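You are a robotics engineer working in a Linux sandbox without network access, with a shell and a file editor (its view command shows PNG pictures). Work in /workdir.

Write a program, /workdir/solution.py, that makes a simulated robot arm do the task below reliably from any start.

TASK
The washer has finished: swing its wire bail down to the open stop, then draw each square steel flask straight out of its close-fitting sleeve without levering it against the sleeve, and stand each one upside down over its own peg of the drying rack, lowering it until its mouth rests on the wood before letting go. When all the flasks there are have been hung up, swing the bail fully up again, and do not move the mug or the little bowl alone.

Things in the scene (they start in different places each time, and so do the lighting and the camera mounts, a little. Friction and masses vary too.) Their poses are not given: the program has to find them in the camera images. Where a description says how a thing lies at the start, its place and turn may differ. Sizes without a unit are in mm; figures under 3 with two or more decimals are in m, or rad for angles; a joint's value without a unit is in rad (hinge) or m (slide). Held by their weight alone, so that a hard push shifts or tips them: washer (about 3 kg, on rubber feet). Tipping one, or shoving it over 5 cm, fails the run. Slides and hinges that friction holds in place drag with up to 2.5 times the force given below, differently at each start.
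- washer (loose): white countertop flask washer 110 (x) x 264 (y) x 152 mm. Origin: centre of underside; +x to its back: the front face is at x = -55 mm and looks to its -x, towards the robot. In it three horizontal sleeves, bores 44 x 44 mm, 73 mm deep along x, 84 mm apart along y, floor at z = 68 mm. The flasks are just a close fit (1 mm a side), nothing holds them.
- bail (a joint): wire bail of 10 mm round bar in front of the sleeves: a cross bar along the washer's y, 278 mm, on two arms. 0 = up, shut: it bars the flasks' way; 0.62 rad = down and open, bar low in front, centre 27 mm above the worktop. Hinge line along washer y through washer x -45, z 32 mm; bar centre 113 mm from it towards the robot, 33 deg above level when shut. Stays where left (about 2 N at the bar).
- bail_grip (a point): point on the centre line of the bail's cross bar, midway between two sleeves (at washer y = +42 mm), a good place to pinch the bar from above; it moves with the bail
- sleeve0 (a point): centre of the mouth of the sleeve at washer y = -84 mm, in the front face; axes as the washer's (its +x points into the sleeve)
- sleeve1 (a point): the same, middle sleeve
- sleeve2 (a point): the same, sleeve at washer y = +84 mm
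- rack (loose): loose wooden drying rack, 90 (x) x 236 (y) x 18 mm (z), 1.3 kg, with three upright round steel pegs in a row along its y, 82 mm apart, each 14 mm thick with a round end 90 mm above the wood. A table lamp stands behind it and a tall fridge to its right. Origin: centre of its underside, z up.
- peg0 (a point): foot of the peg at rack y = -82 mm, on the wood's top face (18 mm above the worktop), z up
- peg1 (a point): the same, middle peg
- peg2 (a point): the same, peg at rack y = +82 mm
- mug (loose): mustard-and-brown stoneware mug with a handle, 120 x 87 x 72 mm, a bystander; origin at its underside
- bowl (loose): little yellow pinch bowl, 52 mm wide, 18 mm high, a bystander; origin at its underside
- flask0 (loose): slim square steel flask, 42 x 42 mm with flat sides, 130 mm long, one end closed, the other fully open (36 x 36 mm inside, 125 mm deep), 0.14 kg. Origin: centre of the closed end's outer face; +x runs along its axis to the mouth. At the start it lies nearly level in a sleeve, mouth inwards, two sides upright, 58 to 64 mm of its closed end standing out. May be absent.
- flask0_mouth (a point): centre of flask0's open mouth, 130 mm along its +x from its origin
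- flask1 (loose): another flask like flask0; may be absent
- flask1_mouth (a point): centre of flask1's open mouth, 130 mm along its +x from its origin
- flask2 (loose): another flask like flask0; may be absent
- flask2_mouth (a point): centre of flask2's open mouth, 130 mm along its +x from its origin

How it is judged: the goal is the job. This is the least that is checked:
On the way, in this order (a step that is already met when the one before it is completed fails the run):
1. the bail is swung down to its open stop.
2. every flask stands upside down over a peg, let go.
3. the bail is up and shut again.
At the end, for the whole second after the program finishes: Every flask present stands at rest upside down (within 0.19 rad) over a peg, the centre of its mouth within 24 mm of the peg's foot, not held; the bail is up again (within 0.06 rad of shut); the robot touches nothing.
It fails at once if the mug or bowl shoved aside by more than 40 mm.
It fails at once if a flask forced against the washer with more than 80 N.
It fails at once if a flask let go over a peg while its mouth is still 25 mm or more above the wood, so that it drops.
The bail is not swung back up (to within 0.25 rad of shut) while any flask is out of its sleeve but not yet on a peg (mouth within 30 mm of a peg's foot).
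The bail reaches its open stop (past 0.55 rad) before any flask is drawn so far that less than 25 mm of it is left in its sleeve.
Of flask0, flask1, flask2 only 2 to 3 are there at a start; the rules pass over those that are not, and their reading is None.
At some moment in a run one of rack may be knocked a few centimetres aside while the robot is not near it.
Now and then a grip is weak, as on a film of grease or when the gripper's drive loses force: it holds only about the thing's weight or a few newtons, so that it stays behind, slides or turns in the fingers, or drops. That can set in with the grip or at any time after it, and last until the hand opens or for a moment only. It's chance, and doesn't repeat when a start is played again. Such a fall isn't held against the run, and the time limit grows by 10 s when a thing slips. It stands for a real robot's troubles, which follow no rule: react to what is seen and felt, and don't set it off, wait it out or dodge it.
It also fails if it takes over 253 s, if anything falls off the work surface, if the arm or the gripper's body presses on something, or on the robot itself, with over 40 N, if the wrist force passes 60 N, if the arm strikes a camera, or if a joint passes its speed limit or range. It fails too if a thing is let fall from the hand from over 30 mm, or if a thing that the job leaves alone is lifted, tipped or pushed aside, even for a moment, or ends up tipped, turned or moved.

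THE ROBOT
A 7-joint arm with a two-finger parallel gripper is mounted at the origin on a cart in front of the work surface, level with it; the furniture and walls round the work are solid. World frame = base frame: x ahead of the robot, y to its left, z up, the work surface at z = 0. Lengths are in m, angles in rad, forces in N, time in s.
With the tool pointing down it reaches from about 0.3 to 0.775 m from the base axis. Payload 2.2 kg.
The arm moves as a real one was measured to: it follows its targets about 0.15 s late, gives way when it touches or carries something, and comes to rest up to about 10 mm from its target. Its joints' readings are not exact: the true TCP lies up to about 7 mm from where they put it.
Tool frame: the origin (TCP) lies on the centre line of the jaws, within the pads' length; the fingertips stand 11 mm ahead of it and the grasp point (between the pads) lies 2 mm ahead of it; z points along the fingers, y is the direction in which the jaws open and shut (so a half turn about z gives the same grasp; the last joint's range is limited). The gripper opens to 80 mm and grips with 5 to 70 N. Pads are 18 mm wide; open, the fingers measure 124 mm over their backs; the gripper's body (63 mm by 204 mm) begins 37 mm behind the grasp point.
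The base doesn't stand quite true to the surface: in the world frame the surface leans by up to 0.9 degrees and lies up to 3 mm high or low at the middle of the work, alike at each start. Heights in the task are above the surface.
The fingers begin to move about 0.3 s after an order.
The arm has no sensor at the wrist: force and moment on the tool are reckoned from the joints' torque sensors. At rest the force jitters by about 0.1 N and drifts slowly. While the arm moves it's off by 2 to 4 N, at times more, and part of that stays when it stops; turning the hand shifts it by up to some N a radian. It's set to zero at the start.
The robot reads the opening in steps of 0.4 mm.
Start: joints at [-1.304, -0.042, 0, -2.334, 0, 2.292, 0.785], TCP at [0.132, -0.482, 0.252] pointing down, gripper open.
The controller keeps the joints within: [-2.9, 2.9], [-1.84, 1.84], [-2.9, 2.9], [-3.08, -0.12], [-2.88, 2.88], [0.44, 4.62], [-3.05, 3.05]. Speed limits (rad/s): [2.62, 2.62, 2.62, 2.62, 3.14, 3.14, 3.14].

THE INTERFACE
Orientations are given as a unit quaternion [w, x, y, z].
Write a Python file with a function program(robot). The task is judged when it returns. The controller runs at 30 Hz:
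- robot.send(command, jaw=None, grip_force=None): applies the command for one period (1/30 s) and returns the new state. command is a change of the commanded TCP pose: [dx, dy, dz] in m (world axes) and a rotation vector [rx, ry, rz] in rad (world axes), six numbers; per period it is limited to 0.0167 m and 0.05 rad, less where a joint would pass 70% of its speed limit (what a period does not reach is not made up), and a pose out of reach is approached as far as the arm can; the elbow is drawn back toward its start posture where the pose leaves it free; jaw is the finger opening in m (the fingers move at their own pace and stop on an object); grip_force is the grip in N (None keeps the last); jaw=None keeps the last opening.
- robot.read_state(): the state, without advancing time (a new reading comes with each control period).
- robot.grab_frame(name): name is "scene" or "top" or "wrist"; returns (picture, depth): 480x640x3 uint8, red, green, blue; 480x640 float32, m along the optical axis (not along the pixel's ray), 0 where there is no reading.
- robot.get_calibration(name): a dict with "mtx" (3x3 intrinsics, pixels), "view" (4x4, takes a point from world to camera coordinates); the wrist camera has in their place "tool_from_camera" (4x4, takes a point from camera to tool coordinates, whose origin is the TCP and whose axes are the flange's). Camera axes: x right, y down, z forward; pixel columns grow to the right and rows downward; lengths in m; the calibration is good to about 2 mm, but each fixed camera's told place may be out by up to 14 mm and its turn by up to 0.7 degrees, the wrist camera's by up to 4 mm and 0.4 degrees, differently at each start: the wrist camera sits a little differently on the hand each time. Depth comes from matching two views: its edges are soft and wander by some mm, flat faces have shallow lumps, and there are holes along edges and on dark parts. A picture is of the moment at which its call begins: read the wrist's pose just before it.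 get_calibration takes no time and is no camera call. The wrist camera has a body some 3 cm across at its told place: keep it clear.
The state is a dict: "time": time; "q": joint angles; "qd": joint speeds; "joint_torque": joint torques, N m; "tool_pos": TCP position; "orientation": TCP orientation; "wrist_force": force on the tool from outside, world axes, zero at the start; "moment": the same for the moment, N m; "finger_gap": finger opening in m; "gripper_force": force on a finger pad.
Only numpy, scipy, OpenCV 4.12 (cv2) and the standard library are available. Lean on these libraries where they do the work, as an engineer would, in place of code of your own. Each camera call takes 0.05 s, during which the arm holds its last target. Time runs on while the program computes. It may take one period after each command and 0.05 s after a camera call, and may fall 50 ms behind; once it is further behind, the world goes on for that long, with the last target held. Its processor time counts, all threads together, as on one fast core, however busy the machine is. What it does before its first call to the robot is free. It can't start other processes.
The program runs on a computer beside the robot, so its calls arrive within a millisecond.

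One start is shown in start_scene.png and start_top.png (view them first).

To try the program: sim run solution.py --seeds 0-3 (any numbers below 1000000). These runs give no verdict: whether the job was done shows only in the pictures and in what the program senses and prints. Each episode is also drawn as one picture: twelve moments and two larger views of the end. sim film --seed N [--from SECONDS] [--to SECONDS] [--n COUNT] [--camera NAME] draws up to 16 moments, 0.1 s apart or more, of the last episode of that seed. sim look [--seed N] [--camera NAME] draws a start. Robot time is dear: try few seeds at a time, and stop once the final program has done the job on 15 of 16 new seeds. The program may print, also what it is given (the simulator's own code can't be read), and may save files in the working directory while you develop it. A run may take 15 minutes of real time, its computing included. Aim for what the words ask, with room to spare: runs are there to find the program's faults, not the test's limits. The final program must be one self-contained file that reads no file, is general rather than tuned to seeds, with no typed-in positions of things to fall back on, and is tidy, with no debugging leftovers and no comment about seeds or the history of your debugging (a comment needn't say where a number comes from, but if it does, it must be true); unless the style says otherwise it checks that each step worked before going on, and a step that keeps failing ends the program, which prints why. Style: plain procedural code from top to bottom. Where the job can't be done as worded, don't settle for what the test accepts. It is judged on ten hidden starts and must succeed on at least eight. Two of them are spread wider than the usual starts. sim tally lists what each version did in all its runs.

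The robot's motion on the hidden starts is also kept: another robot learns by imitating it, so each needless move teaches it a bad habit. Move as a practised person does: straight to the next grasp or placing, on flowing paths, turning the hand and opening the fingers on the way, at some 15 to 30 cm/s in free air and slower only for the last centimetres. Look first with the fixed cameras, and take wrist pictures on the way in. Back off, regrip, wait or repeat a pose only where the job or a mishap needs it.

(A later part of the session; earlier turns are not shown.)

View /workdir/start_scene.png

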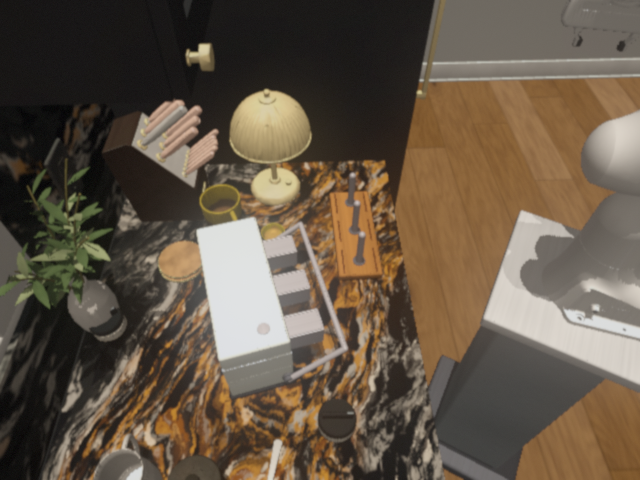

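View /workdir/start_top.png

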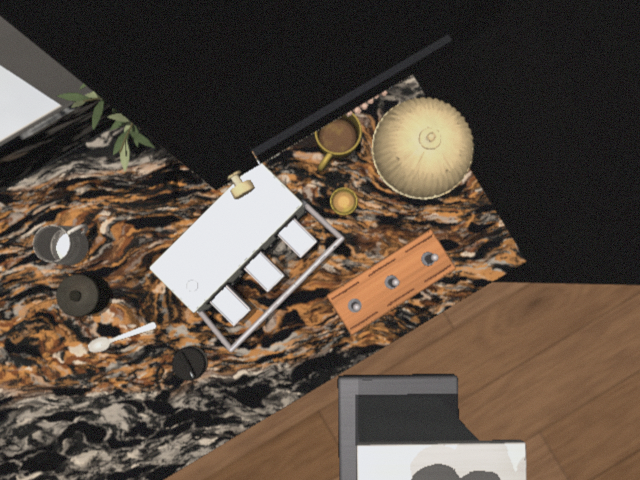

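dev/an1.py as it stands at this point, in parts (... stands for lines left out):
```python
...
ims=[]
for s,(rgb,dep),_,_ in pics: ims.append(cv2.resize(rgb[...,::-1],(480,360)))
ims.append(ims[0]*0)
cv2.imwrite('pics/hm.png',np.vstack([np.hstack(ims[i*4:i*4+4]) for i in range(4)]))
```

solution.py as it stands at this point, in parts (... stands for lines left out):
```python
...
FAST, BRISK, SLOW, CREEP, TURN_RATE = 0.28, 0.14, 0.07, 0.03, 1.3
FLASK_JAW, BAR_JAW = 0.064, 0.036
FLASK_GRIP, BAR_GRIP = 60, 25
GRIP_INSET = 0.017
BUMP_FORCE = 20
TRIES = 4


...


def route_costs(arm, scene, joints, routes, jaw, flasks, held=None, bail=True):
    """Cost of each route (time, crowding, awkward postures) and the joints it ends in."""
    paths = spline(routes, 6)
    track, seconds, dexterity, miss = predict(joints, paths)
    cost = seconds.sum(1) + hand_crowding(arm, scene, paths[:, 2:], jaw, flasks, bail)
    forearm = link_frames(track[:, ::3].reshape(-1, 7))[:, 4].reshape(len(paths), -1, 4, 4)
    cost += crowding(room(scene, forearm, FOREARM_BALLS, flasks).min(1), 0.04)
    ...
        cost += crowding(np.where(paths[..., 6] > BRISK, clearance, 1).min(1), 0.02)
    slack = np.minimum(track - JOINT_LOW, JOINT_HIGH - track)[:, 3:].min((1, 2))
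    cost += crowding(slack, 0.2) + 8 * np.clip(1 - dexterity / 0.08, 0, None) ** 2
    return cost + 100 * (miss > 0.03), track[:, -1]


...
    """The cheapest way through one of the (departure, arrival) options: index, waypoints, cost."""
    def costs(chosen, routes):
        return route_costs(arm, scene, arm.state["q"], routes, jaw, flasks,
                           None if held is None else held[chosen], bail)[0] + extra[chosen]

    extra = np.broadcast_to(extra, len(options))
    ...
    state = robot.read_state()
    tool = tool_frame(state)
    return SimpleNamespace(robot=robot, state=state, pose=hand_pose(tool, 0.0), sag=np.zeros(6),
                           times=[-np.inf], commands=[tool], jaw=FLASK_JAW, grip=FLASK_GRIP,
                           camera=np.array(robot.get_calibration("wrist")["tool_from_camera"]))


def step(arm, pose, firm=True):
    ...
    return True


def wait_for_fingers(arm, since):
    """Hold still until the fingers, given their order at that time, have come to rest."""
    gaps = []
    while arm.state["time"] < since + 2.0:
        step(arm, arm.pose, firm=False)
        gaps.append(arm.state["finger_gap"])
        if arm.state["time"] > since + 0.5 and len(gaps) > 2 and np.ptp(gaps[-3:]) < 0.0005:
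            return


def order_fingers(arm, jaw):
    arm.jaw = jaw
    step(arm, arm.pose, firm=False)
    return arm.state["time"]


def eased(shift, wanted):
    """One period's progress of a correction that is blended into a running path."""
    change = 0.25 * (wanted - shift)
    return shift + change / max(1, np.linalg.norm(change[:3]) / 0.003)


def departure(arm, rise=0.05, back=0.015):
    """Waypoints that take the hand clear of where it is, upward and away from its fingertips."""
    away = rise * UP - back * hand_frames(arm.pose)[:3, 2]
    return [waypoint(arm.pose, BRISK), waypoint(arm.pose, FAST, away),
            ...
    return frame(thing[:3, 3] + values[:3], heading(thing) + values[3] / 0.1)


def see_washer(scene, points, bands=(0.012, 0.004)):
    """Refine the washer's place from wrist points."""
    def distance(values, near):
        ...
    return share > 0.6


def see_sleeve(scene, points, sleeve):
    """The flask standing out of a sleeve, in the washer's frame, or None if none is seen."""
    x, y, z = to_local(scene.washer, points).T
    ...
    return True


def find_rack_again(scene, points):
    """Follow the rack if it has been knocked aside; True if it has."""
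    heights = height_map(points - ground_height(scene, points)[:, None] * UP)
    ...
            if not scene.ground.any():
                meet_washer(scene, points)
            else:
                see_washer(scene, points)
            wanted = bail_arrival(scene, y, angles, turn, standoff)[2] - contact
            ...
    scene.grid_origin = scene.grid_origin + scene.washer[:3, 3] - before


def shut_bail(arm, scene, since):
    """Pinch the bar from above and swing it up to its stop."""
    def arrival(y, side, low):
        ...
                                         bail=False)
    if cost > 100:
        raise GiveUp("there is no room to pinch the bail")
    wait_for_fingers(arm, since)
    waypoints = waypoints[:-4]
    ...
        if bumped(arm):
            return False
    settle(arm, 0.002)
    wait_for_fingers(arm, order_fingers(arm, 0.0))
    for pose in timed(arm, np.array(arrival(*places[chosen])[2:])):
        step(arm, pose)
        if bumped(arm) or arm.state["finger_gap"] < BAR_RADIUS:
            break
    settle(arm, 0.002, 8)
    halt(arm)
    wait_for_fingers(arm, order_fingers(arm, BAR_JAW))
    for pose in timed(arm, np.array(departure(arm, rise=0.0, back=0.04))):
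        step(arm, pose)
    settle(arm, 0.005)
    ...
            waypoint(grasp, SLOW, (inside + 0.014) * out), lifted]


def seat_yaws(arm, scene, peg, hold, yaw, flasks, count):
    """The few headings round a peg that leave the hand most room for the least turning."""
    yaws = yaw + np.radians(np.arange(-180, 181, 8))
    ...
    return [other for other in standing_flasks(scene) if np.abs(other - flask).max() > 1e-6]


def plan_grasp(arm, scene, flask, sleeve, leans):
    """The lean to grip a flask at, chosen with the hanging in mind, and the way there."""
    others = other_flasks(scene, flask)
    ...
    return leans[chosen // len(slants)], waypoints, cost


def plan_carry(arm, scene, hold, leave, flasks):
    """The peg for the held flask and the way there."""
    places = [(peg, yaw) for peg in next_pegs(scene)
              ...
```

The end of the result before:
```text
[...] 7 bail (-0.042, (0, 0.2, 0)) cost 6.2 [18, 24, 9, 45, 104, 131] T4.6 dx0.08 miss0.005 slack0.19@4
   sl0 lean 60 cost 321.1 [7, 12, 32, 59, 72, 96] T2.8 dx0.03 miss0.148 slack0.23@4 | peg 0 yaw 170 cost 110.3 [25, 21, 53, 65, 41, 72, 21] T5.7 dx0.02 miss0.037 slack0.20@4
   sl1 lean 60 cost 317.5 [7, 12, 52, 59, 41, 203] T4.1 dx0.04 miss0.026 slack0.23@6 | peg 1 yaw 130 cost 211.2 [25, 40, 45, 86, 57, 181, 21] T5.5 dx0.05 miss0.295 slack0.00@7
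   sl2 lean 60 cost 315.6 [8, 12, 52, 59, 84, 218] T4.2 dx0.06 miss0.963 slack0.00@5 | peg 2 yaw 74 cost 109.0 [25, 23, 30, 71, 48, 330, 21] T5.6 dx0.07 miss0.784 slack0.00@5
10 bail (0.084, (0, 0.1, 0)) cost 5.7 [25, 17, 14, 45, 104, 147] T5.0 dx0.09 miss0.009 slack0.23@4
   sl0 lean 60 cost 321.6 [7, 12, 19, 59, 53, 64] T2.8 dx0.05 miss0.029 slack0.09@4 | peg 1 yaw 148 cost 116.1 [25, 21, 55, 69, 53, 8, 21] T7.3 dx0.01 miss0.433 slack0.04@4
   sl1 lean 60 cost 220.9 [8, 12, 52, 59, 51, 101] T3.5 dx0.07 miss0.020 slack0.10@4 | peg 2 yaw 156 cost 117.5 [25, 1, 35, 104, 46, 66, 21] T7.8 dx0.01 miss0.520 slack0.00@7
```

```bash
cd /workdir; python3 - <<'E'
s=open('solution.py').read()
i=s.index('def seat_yaws(')
s=s[:i]+'''def seat_yaws(arm, scene, peg, hold, yaw, flasks):
    """Headings of the hand round a peg, best first by room and turning, and the best one's cost."""
    yaws = yaw + np.radians(np.arange(-200, 201, 8))
    foot = peg_foot(scene, peg)
    poses = np.tile(seat_pose(scene, peg, hold, 0.0), (len(yaws), 1))
    poses[:, :3] = foot + Rotation.from_euler("z", yaws).apply(poses[0, :3] - foot)
    poses[:, 3] = yaws
    lowering = poses[:, None] + np.outer([0, 0.05, 0.11], [0, 0, 1, 0, 0, 0])
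    cost = hand_crowding(arm, scene, lowering, FLASK_JAW, flasks) + np.abs(yaws - yaw) / TURN_RATE
    cost += 100 * (np.abs(yaws - np.arctan2(foot[1], foot[0])) > 3.05)
    return yaws[np.argsort(cost)], cost.min()


def choose_peg(arm, scene):
    """The next peg: the rack fills from its far end, so the hand never reaches past a flask."""
    pegs = sorted(range(len(PEG_Y)),
                  key=lambda peg: -np.linalg.norm(peg_foot(scene, peg) - scene.washer[:3, 3]))
    if not scene.hung and scene.count < len(pegs):
        far, near = (seat_yaws(arm, scene, peg, (LEANS[1],), heading(scene.washer), [])[1]
                     for peg in (pegs[0], pegs[-1]))
        return pegs[0] if far < near else pegs[1]
    filled = max([pegs.index(peg) for peg in scene.hung], default=-1)
    return next(peg for peg in pegs[filled + 1:] + pegs if peg not in scene.hung)


def plan_grasp(arm, scene, flask, sleeve, peg, leans):
    """The lean to grip a flask at, chosen with the hanging in mind, the way there and its cost."""
    flasks = standing_flasks(scene)
    others = [other for other in flasks if not np.allclose(other, flask)]
    grasps = [grasp_pose(flask, lean, np.arctan2(flask[1, 3], flask[0, 3])) for lean in leans]
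    leave = departure(arm)
    routes = np.array([route(leave, grasp_arrival(grasp, 0.5)) for grasp in grasps])
    joints = predict(arm.state["q"], spline(routes, 8))[0][:, -1]
    which, carries = [], []
    for k, (lean, grasp) in enumerate(zip(leans, grasps)):
        for yaw in seat_yaws(arm, scene, peg, (lean,), grasp[3], others)[0][:4]:
            which.append(k)
            carries.append(route(draw_departure(scene, grasp, sleeve),
                                 seat_arrival(seat_pose(scene, peg, (lean,), yaw))))
    held = np.array([in_hand(leans[k]) for k in which])
    later = route_costs(arm, scene, joints[which], np.array(carries), FLASK_SIZE[1], others, held)
    slants = (0.25, 0.8)
    later = np.repeat(np.minimum(later.reshape(len(leans), -1).min(1), 50), len(slants))
    options = [(leave, grasp_arrival(grasp, slant)) for grasp in grasps for slant in slants]
    chosen, waypoints, cost = best_route(arm, scene, options, FLASK_JAW, flasks, later)
    return leans[chosen // len(slants)], waypoints, cost


def plan_carry(arm, scene, peg, hold, leave):
    """The way from these first waypoints to the held flask's seat round a peg, and its cost."""
    flasks = standing_flasks(scene)
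    yaws = seat_yaws(arm, scene, peg, hold, arm.pose[3], flasks)[0][:8]
    options = [(leave, seat_arrival(seat_pose(scene, peg, hold, yaw))) for yaw in yaws]
    held = np.array([in_hand(*hold)] * len(options))
    return best_route(arm, scene, options, FLASK_SIZE[1], flasks, held=held)[1:]


def reach_for_flask(arm, scene, sleeve, peg):
    """Bring the open fingers round the flask in a sleeve; the lean of the grip, or None."""
    lean, waypoints, cost = plan_grasp(arm, scene, scene.washer @ scene.sleeved[sleeve], sleeve, peg, LEANS)
    if cost > 100:
        raise GiveUp(f"there is no room to take the flask in sleeve {sleeve}")
    wait_for_fingers(arm)
    poses = timed(arm, waypoints)
    to_go = np.linalg.norm(poses[:, :3] - poses[-1, :3], axis=1)
    look = np.flatnonzero(to_go > 0.035)[-1] - 2
    shift = wanted = np.zeros(7)
    for k, pose in enumerate(poses):
        shift = eased(shift, wanted)
        step(arm, pose + shift)
        if k == look:
            points = wrist_points(arm)[0]
            see_washer(scene, points)
            flask = see_sleeve(scene, points, sleeve)
            if flask is None:
                halt(arm)
                del scene.sleeved[sleeve]
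                return None
            scene.sleeved[sleeve] = flask
            grasp = grasp_pose(scene.washer @ flask, lean, pose[3])
            wanted = np.r_[grasp - poses[-1, :6], 0]
        if bumped(arm):
            return None
    arm.pose = (poses[-1] + wanted)[:6]
    return lean


def peg_view(arm, scene, poses, hold):
    """For each pose, the share of the free pegs that the wrist camera sees past the held flask."""
    spots = np.array([peg_foot(scene, peg) + height * UP for height in (0.01, 0.035, 0.06, 0.085)
                      for peg in range(len(PEG_Y)) if peg not in scene.hung])
    seen = ball_centres(np.linalg.inv(hand_frames(poses) @ arm.camera), spots)
    inside = np.all(np.abs(seen[..., :2]) < seen[..., 2:] * [0.7, 0.52], axis=-1)
    rays = seen[:, :, None] / np.linalg.norm(seen, axis=-1)[..., None, None] * np.linspace(0.06, 0.2, 12)[:, None]
    hidden = flask_distance(np.linalg.inv(arm.camera) @ in_hand(*hold), rays).min(-1) < 0.004
    return np.mean(inside & ~hidden, axis=1)


def carry(arm, scene, peg, hold, waypoints):
    """Take the held flask along the waypoints to just over its peg, watching it and the rack.

    Returns the flask's hold as last seen (None if it is lost) and the poses that lower it
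    (None if a new plan is needed)."""
    poses = timed(arm, waypoints)
    seat = poses[-1, :6]
    over_peg = np.flatnonzero(poses[:, 2] > seat[2] + PEG_HEIGHT + 0.008)[-1]
    view = peg_view(arm, scene, poses[:max(over_peg - 18, 1)], hold)
    best_view = np.flatnonzero(view >= 0.75 * view.max()) + 6
    lifted = np.argmax(poses[:, 2] > poses[0, 2] + 0.035) + 3
    looks = {lifted, best_view[len(best_view) // 3], best_view[-1], over_peg - 6}
    shift = wanted = np.zeros(7)
    for k, pose in enumerate(poses[:over_peg]):
        shift = eased(shift, wanted)
        step(arm, pose + shift)
        if arm.state["finger_gap"] < FLASK_SIZE[1] - 0.008:
            halt(arm)
            return None, None
        if bumped(arm):
            return hold, None
        if k not in looks:
            continue
        points, tool = wrist_points(arm)
        seen = see_held(points, tool, hold)
        hold = hold if seen is None else seen
        if k not in (lifted, over_peg - 6):
            see_rack(scene, points[flask_distance(tool @ in_hand(*hold), points) > 0.015])
        wanted = np.r_[seat_pose(scene, peg, hold, seat[3]) - seat, 0]
        if np.linalg.norm(wanted[:3]) > 0.02 or abs(wanted[4]) > 0.1:
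            print("the flask or the rack has shifted; planning afresh")
            halt(arm)
            return hold, None
    return hold, poses[over_peg:] + wanted


def lower_onto_peg(arm, scene, poses):
    """Go down the poses until the flask bears on something; True if that is the wood."""
    seat = poses[-1]
    pushes = []
    extra = seat - np.outer(np.arange(1, 22) * CREEP * PERIOD, [0, 0, 1, 0, 0, 0, 0])
    for pose in np.r_[poses[:-4], extra]:
        step(arm, pose, firm=pose[2] > seat[2] + 0.01)
        pushes.append(force(arm)[2])
        height = arm.state["tool_pos"][2] - seat[2]
        if len(pushes) > 8 and pushes[-1] - np.median(pushes[-20:-4]) > (4 if height < 0.015 else 8):
            break
    halt(arm)
    return height < 0.015 and arm.state["finger_gap"] > FLASK_SIZE[1] - 0.008


def hang_flask(arm, scene, sleeve, peg, lean):
    """Grip the flask between the fingers, draw it and stand it over a peg; True if it hangs there."""
    arm.grip = FLASK_GRIP
    order_fingers(arm, 0.0)
    for _ in range(6):
        step(arm, arm.pose)
    find_rack_again(scene, aligned_points(arm, scene, "top"))
    hold = np.array([lean, GRIP_INSET, 0.0])
    leave = draw_departure(scene, arm.pose, sleeve)
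    del scene.sleeved[sleeve]
    for _ in range(TRIES):
        waypoints, cost = plan_carry(arm, scene, peg, hold, leave)
        if cost > 100:
            raise GiveUp(f"there is no room to hang a flask on peg {peg}")
        wait_for_fingers(arm)
        hold, lowering = carry(arm, scene, peg, hold, waypoints)
        if hold is None:
            print("the flask slipped out of the fingers")
            return False
        if lowering is not None and lower_onto_peg(arm, scene, lowering):
            scene.hung[peg] = np.linalg.inv(scene.rack) @ tool_frame(arm.state) @ in_hand(*hold)
            return True
        leave = departure(arm, back=0.0)
    raise GiveUp(f"the flask will not go over peg {peg}")


# ---------------------------------------------------------------- the job

def unload_washer(robot):
    arm = start_arm(robot)
    calibrate_wrist_camera(arm)
    scene = survey(arm)
    scene.count = len(scene.sleeved)

    if not any(open_bail(arm, scene) for _ in range(TRIES)):
        raise GiveUp("the bail does not go down to its stop")

    mishaps = 0
    while len(scene.hung) < scene.count:
        if mishaps > TRIES or not scene.sleeved:
            raise GiveUp("a flask could not be hung up")
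        peg = choose_peg(arm, scene)
        sleeve = min(scene.sleeved)
        lean = reach_for_flask(arm, scene, sleeve, peg)
        if lean is None or not hang_flask(arm, scene, sleeve, peg, lean):
            mishaps += 1
        order_fingers(arm, FLASK_JAW)

    if not any(shut_bail(arm, scene) for _ in range(TRIES)):
        raise GiveUp("the bail does not come up to its stop")
    print(f"{scene.count} flasks hung up and the bail shut")


def program(robot):
    cv2.setNumThreads(1)
    try:
        unload_washer(robot)
    except GiveUp as reason:
        print(f"Gave up: {reason}.")
'''
s=s.replace('''def wait_for_fingers(arm, since):
    """Hold still until the fingers, given their order at that time, have come to rest."""
    gaps = []
    while arm.state["time"] < since + 2.0:
        step(arm, arm.pose, firm=False)
        gaps.append(arm.state["finger_gap"])
        if arm.state["time"] > since + 0.5 and len(gaps) > 2 and np.ptp(gaps[-3:]) < 0.0005:
            return


def order_fingers(arm, jaw):
    arm.jaw = jaw
    step(arm, arm.pose, firm=False)
    return arm.state["time"]
''','''def order_fingers(arm, jaw):
    arm.jaw, arm.ordered = jaw, arm.state["time"]
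    step(arm, arm.pose, firm=False)


def wait_for_fingers(arm):
    """Hold still until the fingers have carried out their last order."""
    gaps = []
    while arm.state["time"] < arm.ordered + 2.0:
        step(arm, arm.pose, firm=False)
        gaps.append(arm.state["finger_gap"])
        if arm.state["time"] > arm.ordered + 0.5 and len(gaps) > 1 and np.ptp(gaps[-2:]) < 0.0002:
            return
''')
s=s.replace("grip=FLASK_GRIP,\n","grip=FLASK_GRIP,\n                           ordered=-np.inf,\n")
s=s.replace("def shut_bail(arm, scene, since)","def shut_bail(arm, scene)").replace("wait_for_fingers(arm, since)","wait_for_fingers(arm)")
s=s.replace("    wait_for_fingers(arm, order_fingers(arm, 0.0))","    order_fingers(arm, 0.0)\n    wait_for_fingers(arm)").replace("    wait_for_fingers(arm, order_fingers(arm, BAR_JAW))","    order_fingers(arm, BAR_JAW)\n    wait_for_fingers(arm)")
s=s.replace("GRIP_INSET = 0.017\n","GRIP_INSET = 0.017\nLEANS = np.radians([12, 18, 24, 30])\n")
s=s.replace("paths = spline(routes, 6)","paths = spline(routes, 8)").replace("paths[:, 2:], jaw","paths[:, 4::2], jaw").replace("return cost + 100 * (miss > 0.03), track[:, -1]","return cost + 100 * (miss > 0.06)")
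s=s.replace("held[chosen], bail)[0] +","held[chosen], bail) +").replace('awkward postures) and the joints it ends in."""','awkward postures)."""')
open('solution.py','w').write(s)
E
cat > dev/wrap.py <<'E'

# ======== dev recorder
import pickle as _pk, os as _os, time as _tm, traceback as _tb
_prog = program
_LOG = dict(steps=[], frames=[], calls=[], marks=[])
class _Proxy:
    def __init__(s, r): s.r = r
    def send(s, c, jaw=None, grip_force=None):
        if _HOOK: jaw, grip_force = _HOOK(s, jaw, grip_force)
        st = s.r.send(c, jaw=jaw, grip_force=grip_force); _LOG['steps'].append((np.array(c), jaw, st, _ARM[0].pose.copy(), _ARM[0].sag.copy())); return st
    def read_state(s): return s.r.read_state()
    def grab_frame(s, n):
        st = s.r.read_state(); f = s.r.grab_frame(n); _LOG['frames'].append((n, st, f)); return f
    def get_calibration(s, n): return s.r.get_calibration(n)
_ARM = [None]; _HOOK = None; _R = [None]; _SC = [None]; _PHASE = ['']
def _t(): return _ARM[0].state['time'] if _ARM[0] else 0
def _trace(name, show, before=False):
    if name not in globals(): return
    f = globals()[name]
    def g(*a, **k):
        t0 = _tm.process_time(); ts = _t(); _LOG['marks'].append((ts, name))
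        if before: _PHASE[0] = name
        r = f(*a, **k)
        if name == 'start_arm': _ARM[0] = r
        if name == 'survey': _SC[0] = r
        _LOG['calls'].append('%5.1f-%5.1f %s [%.0fms] %s' % (ts, _t(), name, 1e3 * (_tm.process_time() - t0), show(a, r))); return r
    globals()[name] = g
def _p(T): return '%.1f %.1f %.1f y%.2f' % (*(T[:3, 3] * 1e3), np.degrees(heading(T)))
_trace('start_arm', lambda a, r: '')
_trace('survey', lambda a, r: 'W %s R %s %s' % (_p(r.washer), _p(r.rack), list(r.sleeved)))
_trace('see_washer', lambda a, r: '%s %s' % (r, _p(a[0].washer)))
_trace('see_rack', lambda a, r: '%s %s' % (r, _p(a[0].rack)))
_trace('find_rack_again', lambda a, r: '%s %s' % (r, _p(a[0].rack)))
_trace('see_bail', lambda a, r: '%s %.3f' % (r, a[0].bail))
_trace('see_sleeve', lambda a, r: None if r is None else _p(r) + ' dip %.1f' % np.degrees(-r[2, 0]))
_trace('see_held', lambda a, r: None if r is None else '%.1f %.1f %.1f' % (np.degrees(r[0]), r[1] * 1e3, r[2] * 1e3))
_trace('plan_grasp', lambda a, r: 'lean %.0f cost %.1f' % (np.degrees(r[0]), r[2]))
_trace('plan_carry', lambda a, r: 'peg %d yaw %.0f cost %.1f' % (a[2], np.degrees(r[0][-1, 3]), r[1]))
for _n in ('open_bail', 'shut_bail', 'hang_flask'): _trace(_n, lambda a, r: r, True)
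_trace('lower_onto_peg', lambda a, r: '%s h %.1f F %s' % (r, (a[0].state['tool_pos'][2] - a[2][-1][2]) * 1e3, np.round(force(a[0]), 1)), True)
_trace('reach_for_flask', lambda a, r: 'miss %s' % np.round(miss(a[0]) * 1e3), True)
_trace('carry', lambda a, r: 'miss %s' % np.round(miss(a[0]) * 1e3), True)
#EXTRA
def program(robot):
    try: _prog(_Proxy(robot))
    except Exception: print(_tb.format_exc()[-1500:])
    finally:
        _LOG['cal'] = {n: robot.get_calibration(n) for n in ('top', 'scene', 'wrist')}
        _LOG['camera'] = _ARM[0].camera; _LOG['scene'] = _SC[0]
        k = 0
        while True:
            try: fd = _os.open('/workdir/data/run%d.pkl' % k, _os.O_CREAT | _os.O_EXCL | _os.O_WRONLY); break
            except FileExistsError: k += 1
        _pk.dump(_LOG, _os.fdopen(fd, 'wb')); open('/workdir/data/run%d.txt' % k, 'w').write('\n'.join(_LOG['calls']) + '\n'); print('log', k)
E
cat > dev/go.sh <<'E'
#!/bin/bash
cd /workdir; cat solution.py dev/wrap.py > dev/run.py
[ -n "$2" ] && sed -i "/^#EXTRA/r $2" dev/run.py
sim run dev/run.py --seeds $1
E
chmod +x dev/go.sh; time dev/go.sh 3; cat data/run0.txt
```

```text
seed 3: ran (26.42 s, 0.82 s of it while the program computed)
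  peaks (forces smoothed over 0.04 s; joint_speed as a share of its limit): {'wrist_N': 15.23, 'joint_speed': 0.61}
  printed:
    the flask slipped out of the fingers
    the flask slipped out of the fingers
    Gave up: a flask could not be hung up.
    log 0
seed 3 drawn, picture: /workdir/pics/film_14_3.png
1 run
  0.0-  0.0 start_arm [4ms] 
  0.0-  0.0 survey [1122ms] W 564.8 359.2 0.0 y36.15 R 506.3 24.9 0.0 y39.12 [0, 1, 2]
  3.6-  3.6 see_washer [75ms] True 566.6 365.3 1.8 y36.39
  4.0-  4.0 see_washer [28ms] True 566.4 364.4 1.8 y36.03
  5.8-  5.8 see_bail [24ms] True 0.630
  0.0-  5.8 open_bail [1181ms] True
  5.8-  5.8 plan_grasp [448ms] lean 30 cost 7.5
  7.1-  7.1 see_washer [43ms] True 566.2 364.0 2.7 y36.02
  7.1-  7.1 see_sleeve [6ms] -115.5 -84.0 86.5 y0.00 dip -3.0
  5.8-  7.7 reach_for_flask [756ms] miss [ -2.  -2.  -1.  -4.   4. -12.]
  8.0-  8.0 find_rack_again [91ms] False 508.1 30.9 1.4 y39.12
  8.0-  8.0 plan_carry [336ms] peg 0 yaw 156 cost 5.0
  8.4-  9.3 carry [160ms] miss [ 7.  6. -1.  2. -1.  0.]
  7.7-  9.3 hang_flask [674ms] False
  9.3-  9.3 plan_grasp [277ms] lean 30 cost 7.8
 11.7- 11.7 see_washer [40ms] True 565.8 365.1 1.8 y35.93
 11.7- 11.7 see_sleeve [4ms] -117.5 0.0 86.8 y0.00 dip -3.0
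  9.3- 12.3 reach_for_flask [636ms] miss [-1.  1.  3. -4. -5. 10.]
 12.6- 12.6 find_rack_again [83ms] False 508.1 30.9 1.4 y39.12
 12.6- 12.6 plan_carry [353ms] peg 0 yaw 156 cost 5.0
 14.6- 14.6 see_held [23ms] 30.5 17.0 3.3
 15.5- 15.5 see_held [19ms] 30.5 17.0 3.3
 15.5- 15.5 see_rack [28ms] True 509.8 26.2 2.0 y39.02
 15.9- 15.9 see_held [20ms] 30.5 17.0 3.3
 15.9- 15.9 see_rack [24ms] True 509.4 25.3 3.1 y39.35
 16.9- 16.9 see_held [20ms] 30.4 17.0 3.4
 13.0- 17.1 carry [735ms] miss [ 11.  -7. -15.   4. -20.  36.]
 17.1- 18.9 lower_onto_peg [198ms] True h -5.7 F [-2.8 -2.1 -0. ]
 12.3- 18.9 hang_flask [1472ms] True
 19.0- 19.0 plan_grasp [408ms] lean 30 cost 9.2
 22.8- 22.8 see_washer [31ms] True 567.1 364.9 2.7 y36.23
 22.8- 22.8 see_sleeve [4ms] -115.0 84.0 85.5 y0.00 dip -3.0
 19.0- 23.5 reach_for_flask [952ms] miss [-3. -1.  1.  2.  9. 13.]
 23.8- 23.8 find_rack_again [79ms] False 509.4 25.3 3.1 y39.35
 23.8- 23.8 plan_carry [328ms] peg 1 yaw 156 cost 5.0
 24.1- 25.1 carry [154ms] miss [ 7.  6. -1.  1. -2. -0.]
 23.5- 25.1 hang_flask [661ms] False

real	5m3.348s
user	0m0.100s
sys	0m0.034s
```

View /workdir/pics/film_14_3.png

```bash
cd /workdir; cat > dev/show.py <<'E'
import sys,pickle,numpy as np,cv2
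sys.path.insert(0,'/workdir'); import solution as S
np.set_printoptions(precision=1,suppress=True,linewidth=200)
L=pickle.load(open(f'data/run{sys.argv[1]}.pkl','rb'))
if len(sys.argv)>2:
    a,b=float(sys.argv[2]),float(sys.argv[3]); n=int(sys.argv[4]) if len(sys.argv)>4 else 1; W=L['scene'].washer
    for c,jaw,s,pose,sag in [x for x in L['steps'] if a<=x[2]['time']<=b][::n]:
        print('%5.2f'%s['time'],'ref',S.to_local(W,pose[:3])*1e3,'at',S.to_local(W,s['tool_pos'])*1e3,np.degrees(S.hand_pose(S.tool_frame(s),pose[3])[3:]),'sag',sag[:3]@W[:3,:3]*1e3,'F',s['wrist_force']@W[:3,:3],'gap %.1f/%.0f gf %.1f'%(s['finger_gap']*1e3,jaw*1e3,s['gripper_force']))
else:
    ims=[]
    for n,s,(rgb,d) in L['frames'][3:]:
        im=cv2.resize(rgb[...,::-1],(400,300),interpolation=cv2.INTER_AREA); cv2.putText(im,'%s %.1f'%(n,s['time']),(5,20),0,.7,(0,255,0),2); ims.append(im)
    while len(ims)%5: ims.append(ims[0]*0)
    cv2.imwrite('pics/hm.png',np.vstack([np.hstack(ims[i:i+5]) for i in range(0,len(ims),5)]))
E
python3 dev/show.py 0; python3 dev/show.py 0 3.8 9.4 2
```

View /workdir/pics/hm.png

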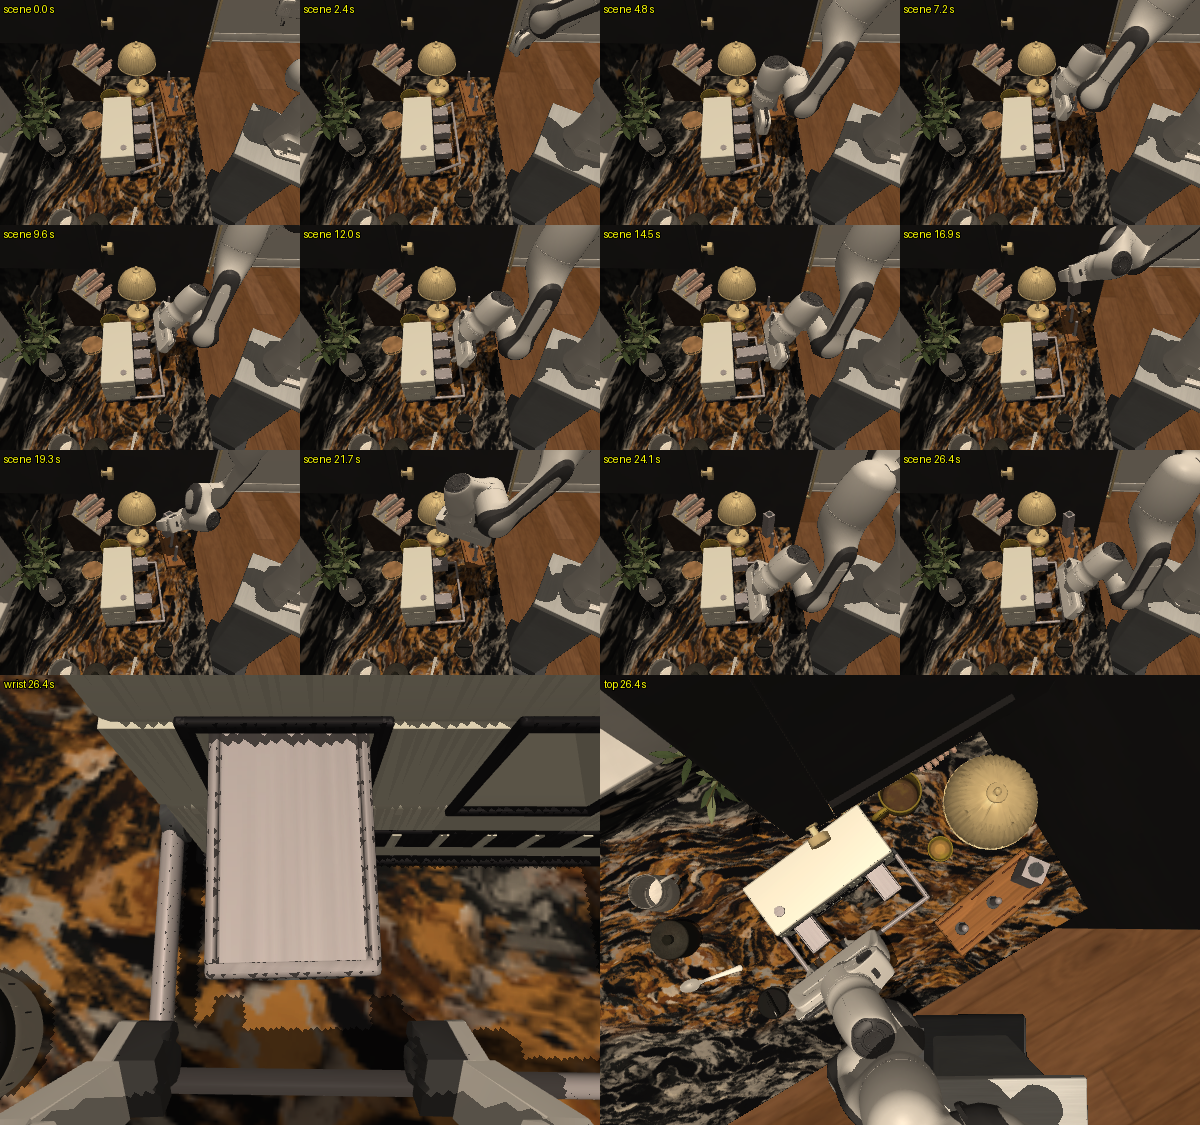

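```text
 3.81 ref [-155.9  -43.1  172.6] at [-167.8  -48.9  189.4] [36.6 11.2  0.3] sag [-7.6  5.7  4.5] F [-1.9  2.  -1.2] gap 64.1/64 gf 0.0
 3.88 ref [-152.7  -42.5  161.9] at [-162.4  -47.   180.6] [37.1 11.1  0.3] sag [-8.   5.4  4. ] F [-2.6  0.3 -2.4] gap 64.1/64 gf 0.0
 3.94 ref [-150.2  -42.2  152.3] at [-158.3  -46.8  170.4] [37.3 11.   0.3] sag [-8.2  4.8  3.4] F [-1.7  0.4 -1.3] gap 64.1/64 gf 0.0
 4.06 ref [-148.2  -42.   143.8] at [-152.9  -47.3  151.5] [37.2 11.   0.3] sag [-8.7  4.   3.2] F [-3.4  0.2 -0.7] gap 64.1/64 gf 0.0
 4.12 ref [-146.9  -41.8  136.2] at [-150.2  -46.7  142.6] [37.1 11.   0.4] sag [-9.1  2.8  2.4] F [-3.6 -1.1 -3. ] gap 64.1/64 gf 0.0
 4.19 ref [-145.6  -41.6  129.4] at [-147.8  -46.   136.2] [36.9 11.   0.5] sag [-9.2  2.   1.3] F [-2.4 -0.2 -1.9] gap 64.1/64 gf 0.0
 4.26 ref [-144.7  -41.5  123.2] at [-145.8  -45.   131.2] [36.7 11.1  0.4] sag [-8.9  1.4  0.3] F [-1.8  0.4 -1.7] gap 64.1/64 gf 0.0
 4.33 ref [-144.3  -41.5  117.6] at [-144.3  -43.8  126.7] [36.6 11.2  0.3] sag [-8.6  1.  -0.3] F [-4.3  1.1 -3. ] gap 64.1/64 gf 0.0
 4.39 ref [-144.4  -41.5  112.3] at [-143.7  -42.6  122.3] [36.4 11.2  0.2] sag [-8.4  0.8 -0.4] F [-5.5  0.6 -1.8] gap 64.1/64 gf 0.0
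 4.46 ref [-145.1  -41.5  107.4] at [-143.7  -41.8  117.8] [36.3 11.2  0.1] sag [-8.2  0.8 -0.2] F [-5.   0.6 -0.7] gap 64.1/64 gf 0.0
 4.53 ref [-146.8  -41.4  103. ] at [-144.   -41.7  113.1] [36.2 11.2  0. ] sag [-8.2  0.8 -0.1] F [-3.3 -0.2 -0.3] gap 64.1/64 gf 0.0
 4.59 ref [-149.1  -41.4   98.8] at [-144.4  -42.   108.4] [36.1 11.2 -0. ] sag [-8.1  0.8  0.2] F [-3.1 -1.2 -0.8] gap 64.1/64 gf 0.0
 4.66 ref [-151.1  -41.4   94.7] at [-145.9  -42.2  104.2] [35.9 11.1 -0. ] sag [-7.8  0.6  0.4] F [-7.4  3.5  4.6] gap 64.1/64 gf 4.2
 4.72 ref [-153.   -41.4   90.4] at [-147.5  -42.1  101.7] [35.8 11.2 -0.1] sag [-7.6  0.4  0.7] F [-5.5  2.5  4.8] gap 64.1/64 gf 3.2
 4.79 ref [-154.8  -41.4   86.1] at [-149.   -42.1   99.3] [35.9 11.4 -0.2] sag [-7.2  0.3  1.6] F [-4.5  1.8  5.1] gap 64.1/64 gf 3.0
 4.86 ref [-156.3  -41.4   81.7] at [-150.8  -42.    95.9] [35.9 11.5 -0.3] sag [-6.7  0.2  2.8] F [-4.2  2.   5.1] gap 64.1/64 gf 2.9
 4.92 ref [-157.6  -41.4   77.2] at [-153.2  -42.    91.2] [35.9 11.5 -0.2] sag [-6.3  0.1  3.8] F [-5.3  0.1  2.8] gap 64.1/64 gf 2.8
 4.99 ref [-158.8  -41.4   72.7] at [-155.6  -42.    85.5] [35.8 11.5 -0.2] sag [-6.2  0.   4.6] F [-6.1  1.9  1.6] gap 64.1/64 gf 2.7
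 5.06 ref [-159.8  -41.4   68.1] at [-157.8  -42.1   79.4] [35.7 11.4 -0.1] sag [-6.2 -0.1  5.1] F [-3.6 -0.7  3. ] gap 64.1/64 gf 2.7
 5.12 ref [-160.5  -41.4   63.5] at [-159.6  -42.1   73.2] [35.7 11.3 -0. ] sag [-6.4 -0.2  5.2] F [-5.  -0.1  2.8] gap 64.1/64 gf 2.6
 5.19 ref [-161.   -41.4   58.9] at [-161.   -42.1   67.5] [35.6 11.3  0. ] sag [-6.6 -0.3  5.1] F [-4.7  1.8  2.4] gap 64.1/64 gf 2.6
 5.26 ref [-161.4  -41.4   54.2] at [-162.1  -42.1   62.2] [35.6 11.3  0.1] sag [-6.9 -0.5  4.9] F [-4.9  1.   1.2] gap 64.1/64 gf 2.4
 5.33 ref [-161.6  -41.4   49.6] at [-162.8  -42.1   57.6] [35.6 11.4  0.1] sag [-7.2 -0.6  4.6] F [-4.9 -0.9  2.9] gap 64.1/64 gf 2.2
 5.39 ref [-161.8  -41.4   45.2] at [-163.3  -42.    53.5] [35.6 11.5  0.1] sag [-7.6 -0.7  4.5] F [-4.8 -1.4  2.4] gap 64.1/64 gf 2.1
 5.46 ref [-161.9  -41.4   41.7] at [-163.7  -42.    49.6] [35.6 11.6  0.1] sag [-7.9 -0.8  4.6] F [-3.9 -1.7  3.1] gap 64.1/64 gf 2.1
 5.53 ref [-161.9  -41.4   39.5] at [-163.8  -42.    45.9] [35.6 11.6  0. ] sag [-8.3 -0.9  4.7] F [-3.5 -1.3  0.8] gap 64.1/64 gf 2.1
 5.59 ref [-161.9  -41.4   38.6] at [-163.8  -42.1   42.5] [35.6 11.5  0. ] sag [-8.7 -1.   4.8] F [-3.9 -1.2  1.2] gap 64.1/64 gf 2.1
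 5.66 ref [-161.9  -41.4   38.4] at [-163.7  -42.    39.8] [35.7 11.4 -0. ] sag [-9.  -1.1  4.9] F [-5.2 -1.4  0.9] gap 64.1/64 gf 2.1
 5.72 ref [-161.9  -41.4   38.4] at [-163.6  -42.1   39.1] [35.7 11.4 -0.1] sag [-9.3 -1.3  4.9] F [-10.9  -1.2  10.2] gap 64.1/64 gf 6.2
 5.79 ref [-163.6  -42.1   39.2] at [-163.7  -42.1   39.1] [35.7 11.4 -0.1] sag [-9.3 -1.3  4.9] F [-9.9 -0.6 10.5] gap 64.1/64 gf 6.6
 6.03 ref [-163.6  -42.1   39.2] at [-163.7  -42.2   39. ] [35.8 11.4 -0.2] sag [-9.3 -1.3  4.9] F [-10.3  -0.1  10.7] gap 64.1/64 gf 6.8
 6.09 ref [-163.6  -42.1   39.5] at [-163.6  -42.2   39. ] [35.8 11.4 -0.2] sag [-9.3 -1.3  4.8] F [-10.2   0.   10.7] gap 64.1/64 gf 6.9
 6.16 ref [-163.7  -42.1   41.3] at [-163.6  -42.2   39. ] [35.8 11.4 -0.2] sag [-9.3 -1.3  4.8] F [-10.1  -0.   10.4] gap 64.1/64 gf 6.7
 6.22 ref [-163.9  -42.1   46.4] at [-163.5  -42.2   39.2] [35.8 11.4 -0.2] sag [-9.3 -1.3  4.7] F [-10.7   0.2   8.3] gap 64.1/64 gf 5.6
 6.29 ref [-164.4  -42.1   55.5] at [-163.3  -42.2   39.7] [35.8 11.5 -0.2] sag [-9.3 -1.3  4.5] F [-6.4 -1.1  3.6] gap 64.1/64 gf 2.8
 6.36 ref [-164.9  -42.1   68.1] at [-161.3  -42.5   41.7] [35.8 11.8 -0.3] sag [-9.  -1.4  3.6] F [-2.7  0.1 -4.3] gap 64.1/64 gf 0.0
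 6.42 ref [-165.6  -42.1   83.1] at [-156.7  -42.8   47.6] [35.8 12.5 -0.4] sag [-7.9 -1.5  1.9] F [-3.7 -1.5 -3.3] gap 64.1/64 gf 0.0
 6.49 ref [-166.4  -42.1   99.8] at [-151.3  -42.5   58.2] [35.8 13.4 -0.4] sag [-5.6 -1.7 -0.2] F [-3.6  0.3 -4.8] gap 64.1/64 gf 0.0
 6.56 ref [-166.7  -42.5  118.1] at [-146.9  -42.2   73.2] [35.8 13.9 -0.5] sag [-2.1 -1.7 -2.5] F [-2.6  0.8 -3.3] gap 64.1/64 gf 0.0
 6.62 ref [-161.7  -47.3  134.9] at [-144.3  -42.7   92.6] [35.7 14.1 -0.5] sag [ 2.  -1.7 -4.2] F [-1.   2.7 -3.7] gap 64.1/64 gf 0.0
 6.69 ref [-154.8  -53.7  150.7] at [-142.8  -45.3  115.7] [35.5 14.8 -0.4] sag [ 6.3 -1.9 -4.9] F [-1.8  2.4 -2.5] gap 64.1/64 gf 0.0
 6.76 ref [-146.6  -61.2  164. ] at [-142.2  -50.6  139.4] [35.4 16.3 -0.4] sag [10.1 -2.4 -4.5] F [-1.1 -0.6 -1.8] gap 64.1/64 gf 0.0
 6.83 ref [-137.3  -69.7  171.5] at [-142.9  -57.8  160. ] [35.4 18.2 -0.4] sag [12.5 -3.1 -2.6] F [-3.8 -0.1 -1.6] gap 64.1/64 gf 0.0
 6.89 ref [-127.8  -78.   170.4] at [-144.7  -64.6  174.2] [35.4 20.   0. ] sag [13.  -3.8 -0.3] F [-2.   1.  -1.4] gap 64.1/64 gf 0.0
 6.96 ref [-119.9  -82.7  159.7] at [-144.5  -70.1  180.9] [35.6 22.4  0.5] sag [11.5 -4.   1.7] F [-3.4  0.2 -1. ] gap 64.1/64 gf 0.0
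 7.03 ref [-115.6  -83.5  146.2] at [-143.9  -73.7  178.1] [36.1 24.6  0.5] sag [ 8.6 -3.4  3.6] F [-4.2 -1.5  0.8] gap 64.1/64 gf 0.0
 7.14 ref [-112.6  -83.5  134.4] at [-141.4  -76.4  154.1] [37.  26.4  0.1] sag [ 4.5 -2.1  5. ] F [-3.4  0.8 -2.2] gap 64.1/64 gf 0.0
 7.21 ref [-110.1  -83.6  124.3] at [-137.6  -77.2  138.3] [36.9 27.   0.2] sag [-1.3 -0.5  5.5] F [-0.5 -0.1 -3.3] gap 64.1/64 gf 0.0
 7.28 ref [-108.   -83.7  115.7] at [-131.5  -78.1  126.1] [36.6 28.1  0.2] sag [-5.4  0.6  4.4] F [-4.   0.3 -3.1] gap 64.1/64 gf 0.0
 7.34 ref [-106.1  -83.7  108.5] at [-123.9  -79.   116.9] [36.4 29.5  0.2] sag [-7.8  1.3  2.7] F [-3.1 -0.4 -3. ] gap 64.1/64 gf 0.0
 7.41 ref [-104.6  -83.8  102.2] at [-116.4  -80.5  109.1] [36.2 30.7  0.2] sag [-9.2  2.   1.4] F [-2.2  1.2 -3.4] gap 64.1/64 gf 0.0
 7.47 ref [-103.2  -83.8   97. ] at [-110.2  -82.4  102.7] [36.2 31.5  0.2] sag [-9.9  2.3  0.4] F [-2.4 -1.4 -3.8] gap 64.1/64 gf 0.0
 7.54 ref [-102.2  -83.8   93. ] at [-105.3  -84.    97.6] [36.4 32.2  0.1] sag [-10.    2.2  -0.4] F [-1.3 -0.1 -2.3] gap 64.1/64 gf 0.0
 7.61 ref [-101.6  -83.8   90.5] at [-101.9  -84.6   93.7] [36.6 32.7  0. ] sag [-9.7  1.9 -1. ] F [-2.8 -0.8 -2. ] gap 64.1/64 gf 0.0
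 7.67 ref [-101.3  -83.8   89.4] at [-99.6 -84.4  91.1] [36.7 33.1  0. ] sag [-9.2  1.8 -1.4] F [-1.   0.  -0.4] gap 64.1/64 gf 0.0
 7.74 ref [-101.2  -83.8   89.1] at [-98.3 -83.9  89.8] [36.7 33.3  0.1] sag [-8.6  1.8 -1.6] F [-2.7  0.  -2.6] gap 64.1/64 gf 0.0
 7.81 ref [-101.2  -83.8   89.1] at [-97.9 -84.   89.5] [36.5 33.4  0.2] sag [-8.2  1.8 -1.6] F [-2.5  0.4 -3.1] gap 64.1/0 gf 0.0
 7.88 ref [-101.2  -83.8   89.1] at [-97.6 -84.5  89.7] [36.4 33.5  0.2] sag [-7.5  1.7 -1.5] F [-2.4  0.2 -2.9] gap 64.1/0 gf 0.0
 7.94 ref [-101.2  -83.8   89.1] at [-97.4 -85.1  89.7] [36.2 33.5  0.3] sag [-6.8  1.5 -1.3] F [-2.4 -0.2 -2.2] gap 64.1/0 gf 0.0
 8.16 ref [-101.2  -83.8   89.1] at [-97.5 -85.3  88. ] [35.9 33.4  0.4] sag [-6.1  1.1 -1.2] F [-3.  -0.1 -3.2] gap 56.3/0 gf 0.0
 8.22 ref [-101.2  -83.8   89.1] at [-97.4 -84.8  87.8] [35.9 33.4  0.4] sag [-6.1  1.1 -1.2] F [-3.2 -0.3 -3.5] gap 50.0/0 gf 0.0
 8.29 ref [-101.2  -83.8   89.1] at [-97.3 -84.5  87.5] [35.9 33.4  0.4] sag [-6.1  1.1 -1.2] F [-3.  -0.5 -3.2] gap 43.4/0 gf 0.0
 8.36 ref [-101.2  -83.8   89.1] at [-97.2 -84.4  87.4] [35.9 33.4  0.4] sag [-6.1  1.1 -1.2] F [-7.7  0.1  1.5] gap 41.8/0 gf 59.8
 8.43 ref [-101.2  -83.8   89.1] at [-97.2 -84.4  87.4] [35.9 33.5  0.3] sag [-5.4  1.  -1.5] F [-7.5 -0.2  1.3] gap 41.8/0 gf 59.8
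 8.49 ref [-101.3  -83.8   89.1] at [-97.2 -84.4  87.3] [35.9 33.5  0.3] sag [-4.4  0.9 -1.9] F [-7.2  0.3  0.9] gap 41.8/0 gf 59.8
 8.56 ref [-102.1  -83.8   89.1] at [-97.1 -84.7  87.4] [35.9 33.6  0.2] sag [-3.7  0.8 -2.2] F [-3.3  0.2 -2.7] gap 41.8/0 gf 11.2
 8.62 ref [-104.3  -83.8   89. ] at [-97.1 -84.6  86.9] [36.  33.5  0.2] sag [-3.   0.6 -2.5] F [-2.1  0.3 -3. ] gap 41.8/0 gf 6.6
 8.69 ref [-107.8  -83.8   88.9] at [-97.8 -84.6  86.2] [36.  33.5  0.2] sag [-2.2  0.5 -3. ] F [-1.7  0.4 -2.5] gap 41.8/0 gf 6.4
 8.76 ref [-112.5  -83.8   88.9] at [-99.6 -84.6  85.5] [36.  33.4  0.2] sag [-1.3  0.3 -3.7] F [-0.5  1.6 -2.9] gap 41.8/0 gf 6.4
 8.82 ref [-117.5  -83.7   88.8] at [-102.9  -84.4   84.9] [36.  33.3  0.1] sag [-0.3  0.2 -4.4] F [-0.6  0.3 -3.5] gap 41.8/0 gf 6.4
 8.89 ref [-122.7  -83.7   88.6] at [-107.6  -84.2   84.5] [36.  33.2 -0.1] sag [ 0.6  0.1 -5.2] F [-1.1  0.1 -2.8] gap 41.8/0 gf 6.4
 8.96 ref [-127.9  -83.7   88.5] at [-113.   -83.9   84.6] [36.  33.1 -0.3] sag [ 1.6  0.1 -6. ] F [-0.9 -0.5 -3.3] gap 41.8/0 gf 6.4
 9.03 ref [-133.2  -83.7   88.4] at [-119.   -83.6   85.2] [36.  33.1 -0.4] sag [ 2.3  0.1 -6.7] F [-0.9  0.4 -3.3] gap 41.8/0 gf 6.4
 9.09 ref [-138.6  -83.7   88.3] at [-125.4  -83.9   85.9] [36.  33.  -0.5] sag [ 2.8  0.1 -7.2] F [-2.2  1.  -3.6] gap 41.8/0 gf 6.4
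 9.16 ref [-144.   -83.6   88.2] at [-132.   -84.3   86.4] [36.1 32.8 -0.6] sag [ 3.1  0.  -7.5] F [-3.9  0.7 -3.4] gap 35.6/0 gf 0.0
 9.22 ref [-149.5  -83.6   88.1] at [-138.7  -85.1   86.9] [36.1 32.7 -0.6] sag [ 3.2 -0.2 -7.7] F [-3.   0.7 -1.5] gap 22.3/0 gf 0.0
 9.29 ref [-135.3  -84.7   86.7] at [-144.7  -85.7   87.3] [36.2 32.6 -0.7] sag [ 3.2 -0.2 -7.7] F [-5.   1.2 -3.2] gap 9.0/0 gf 0.0
 9.36 ref [-135.3  -84.7   86.7] at [-145.2  -86.3   88.4] [36.1 32.7 -0.7] sag [ 3.2 -0.2 -7.7] F [-3.3  1.6 -4. ] gap 2.3/64 gf 0.0
```

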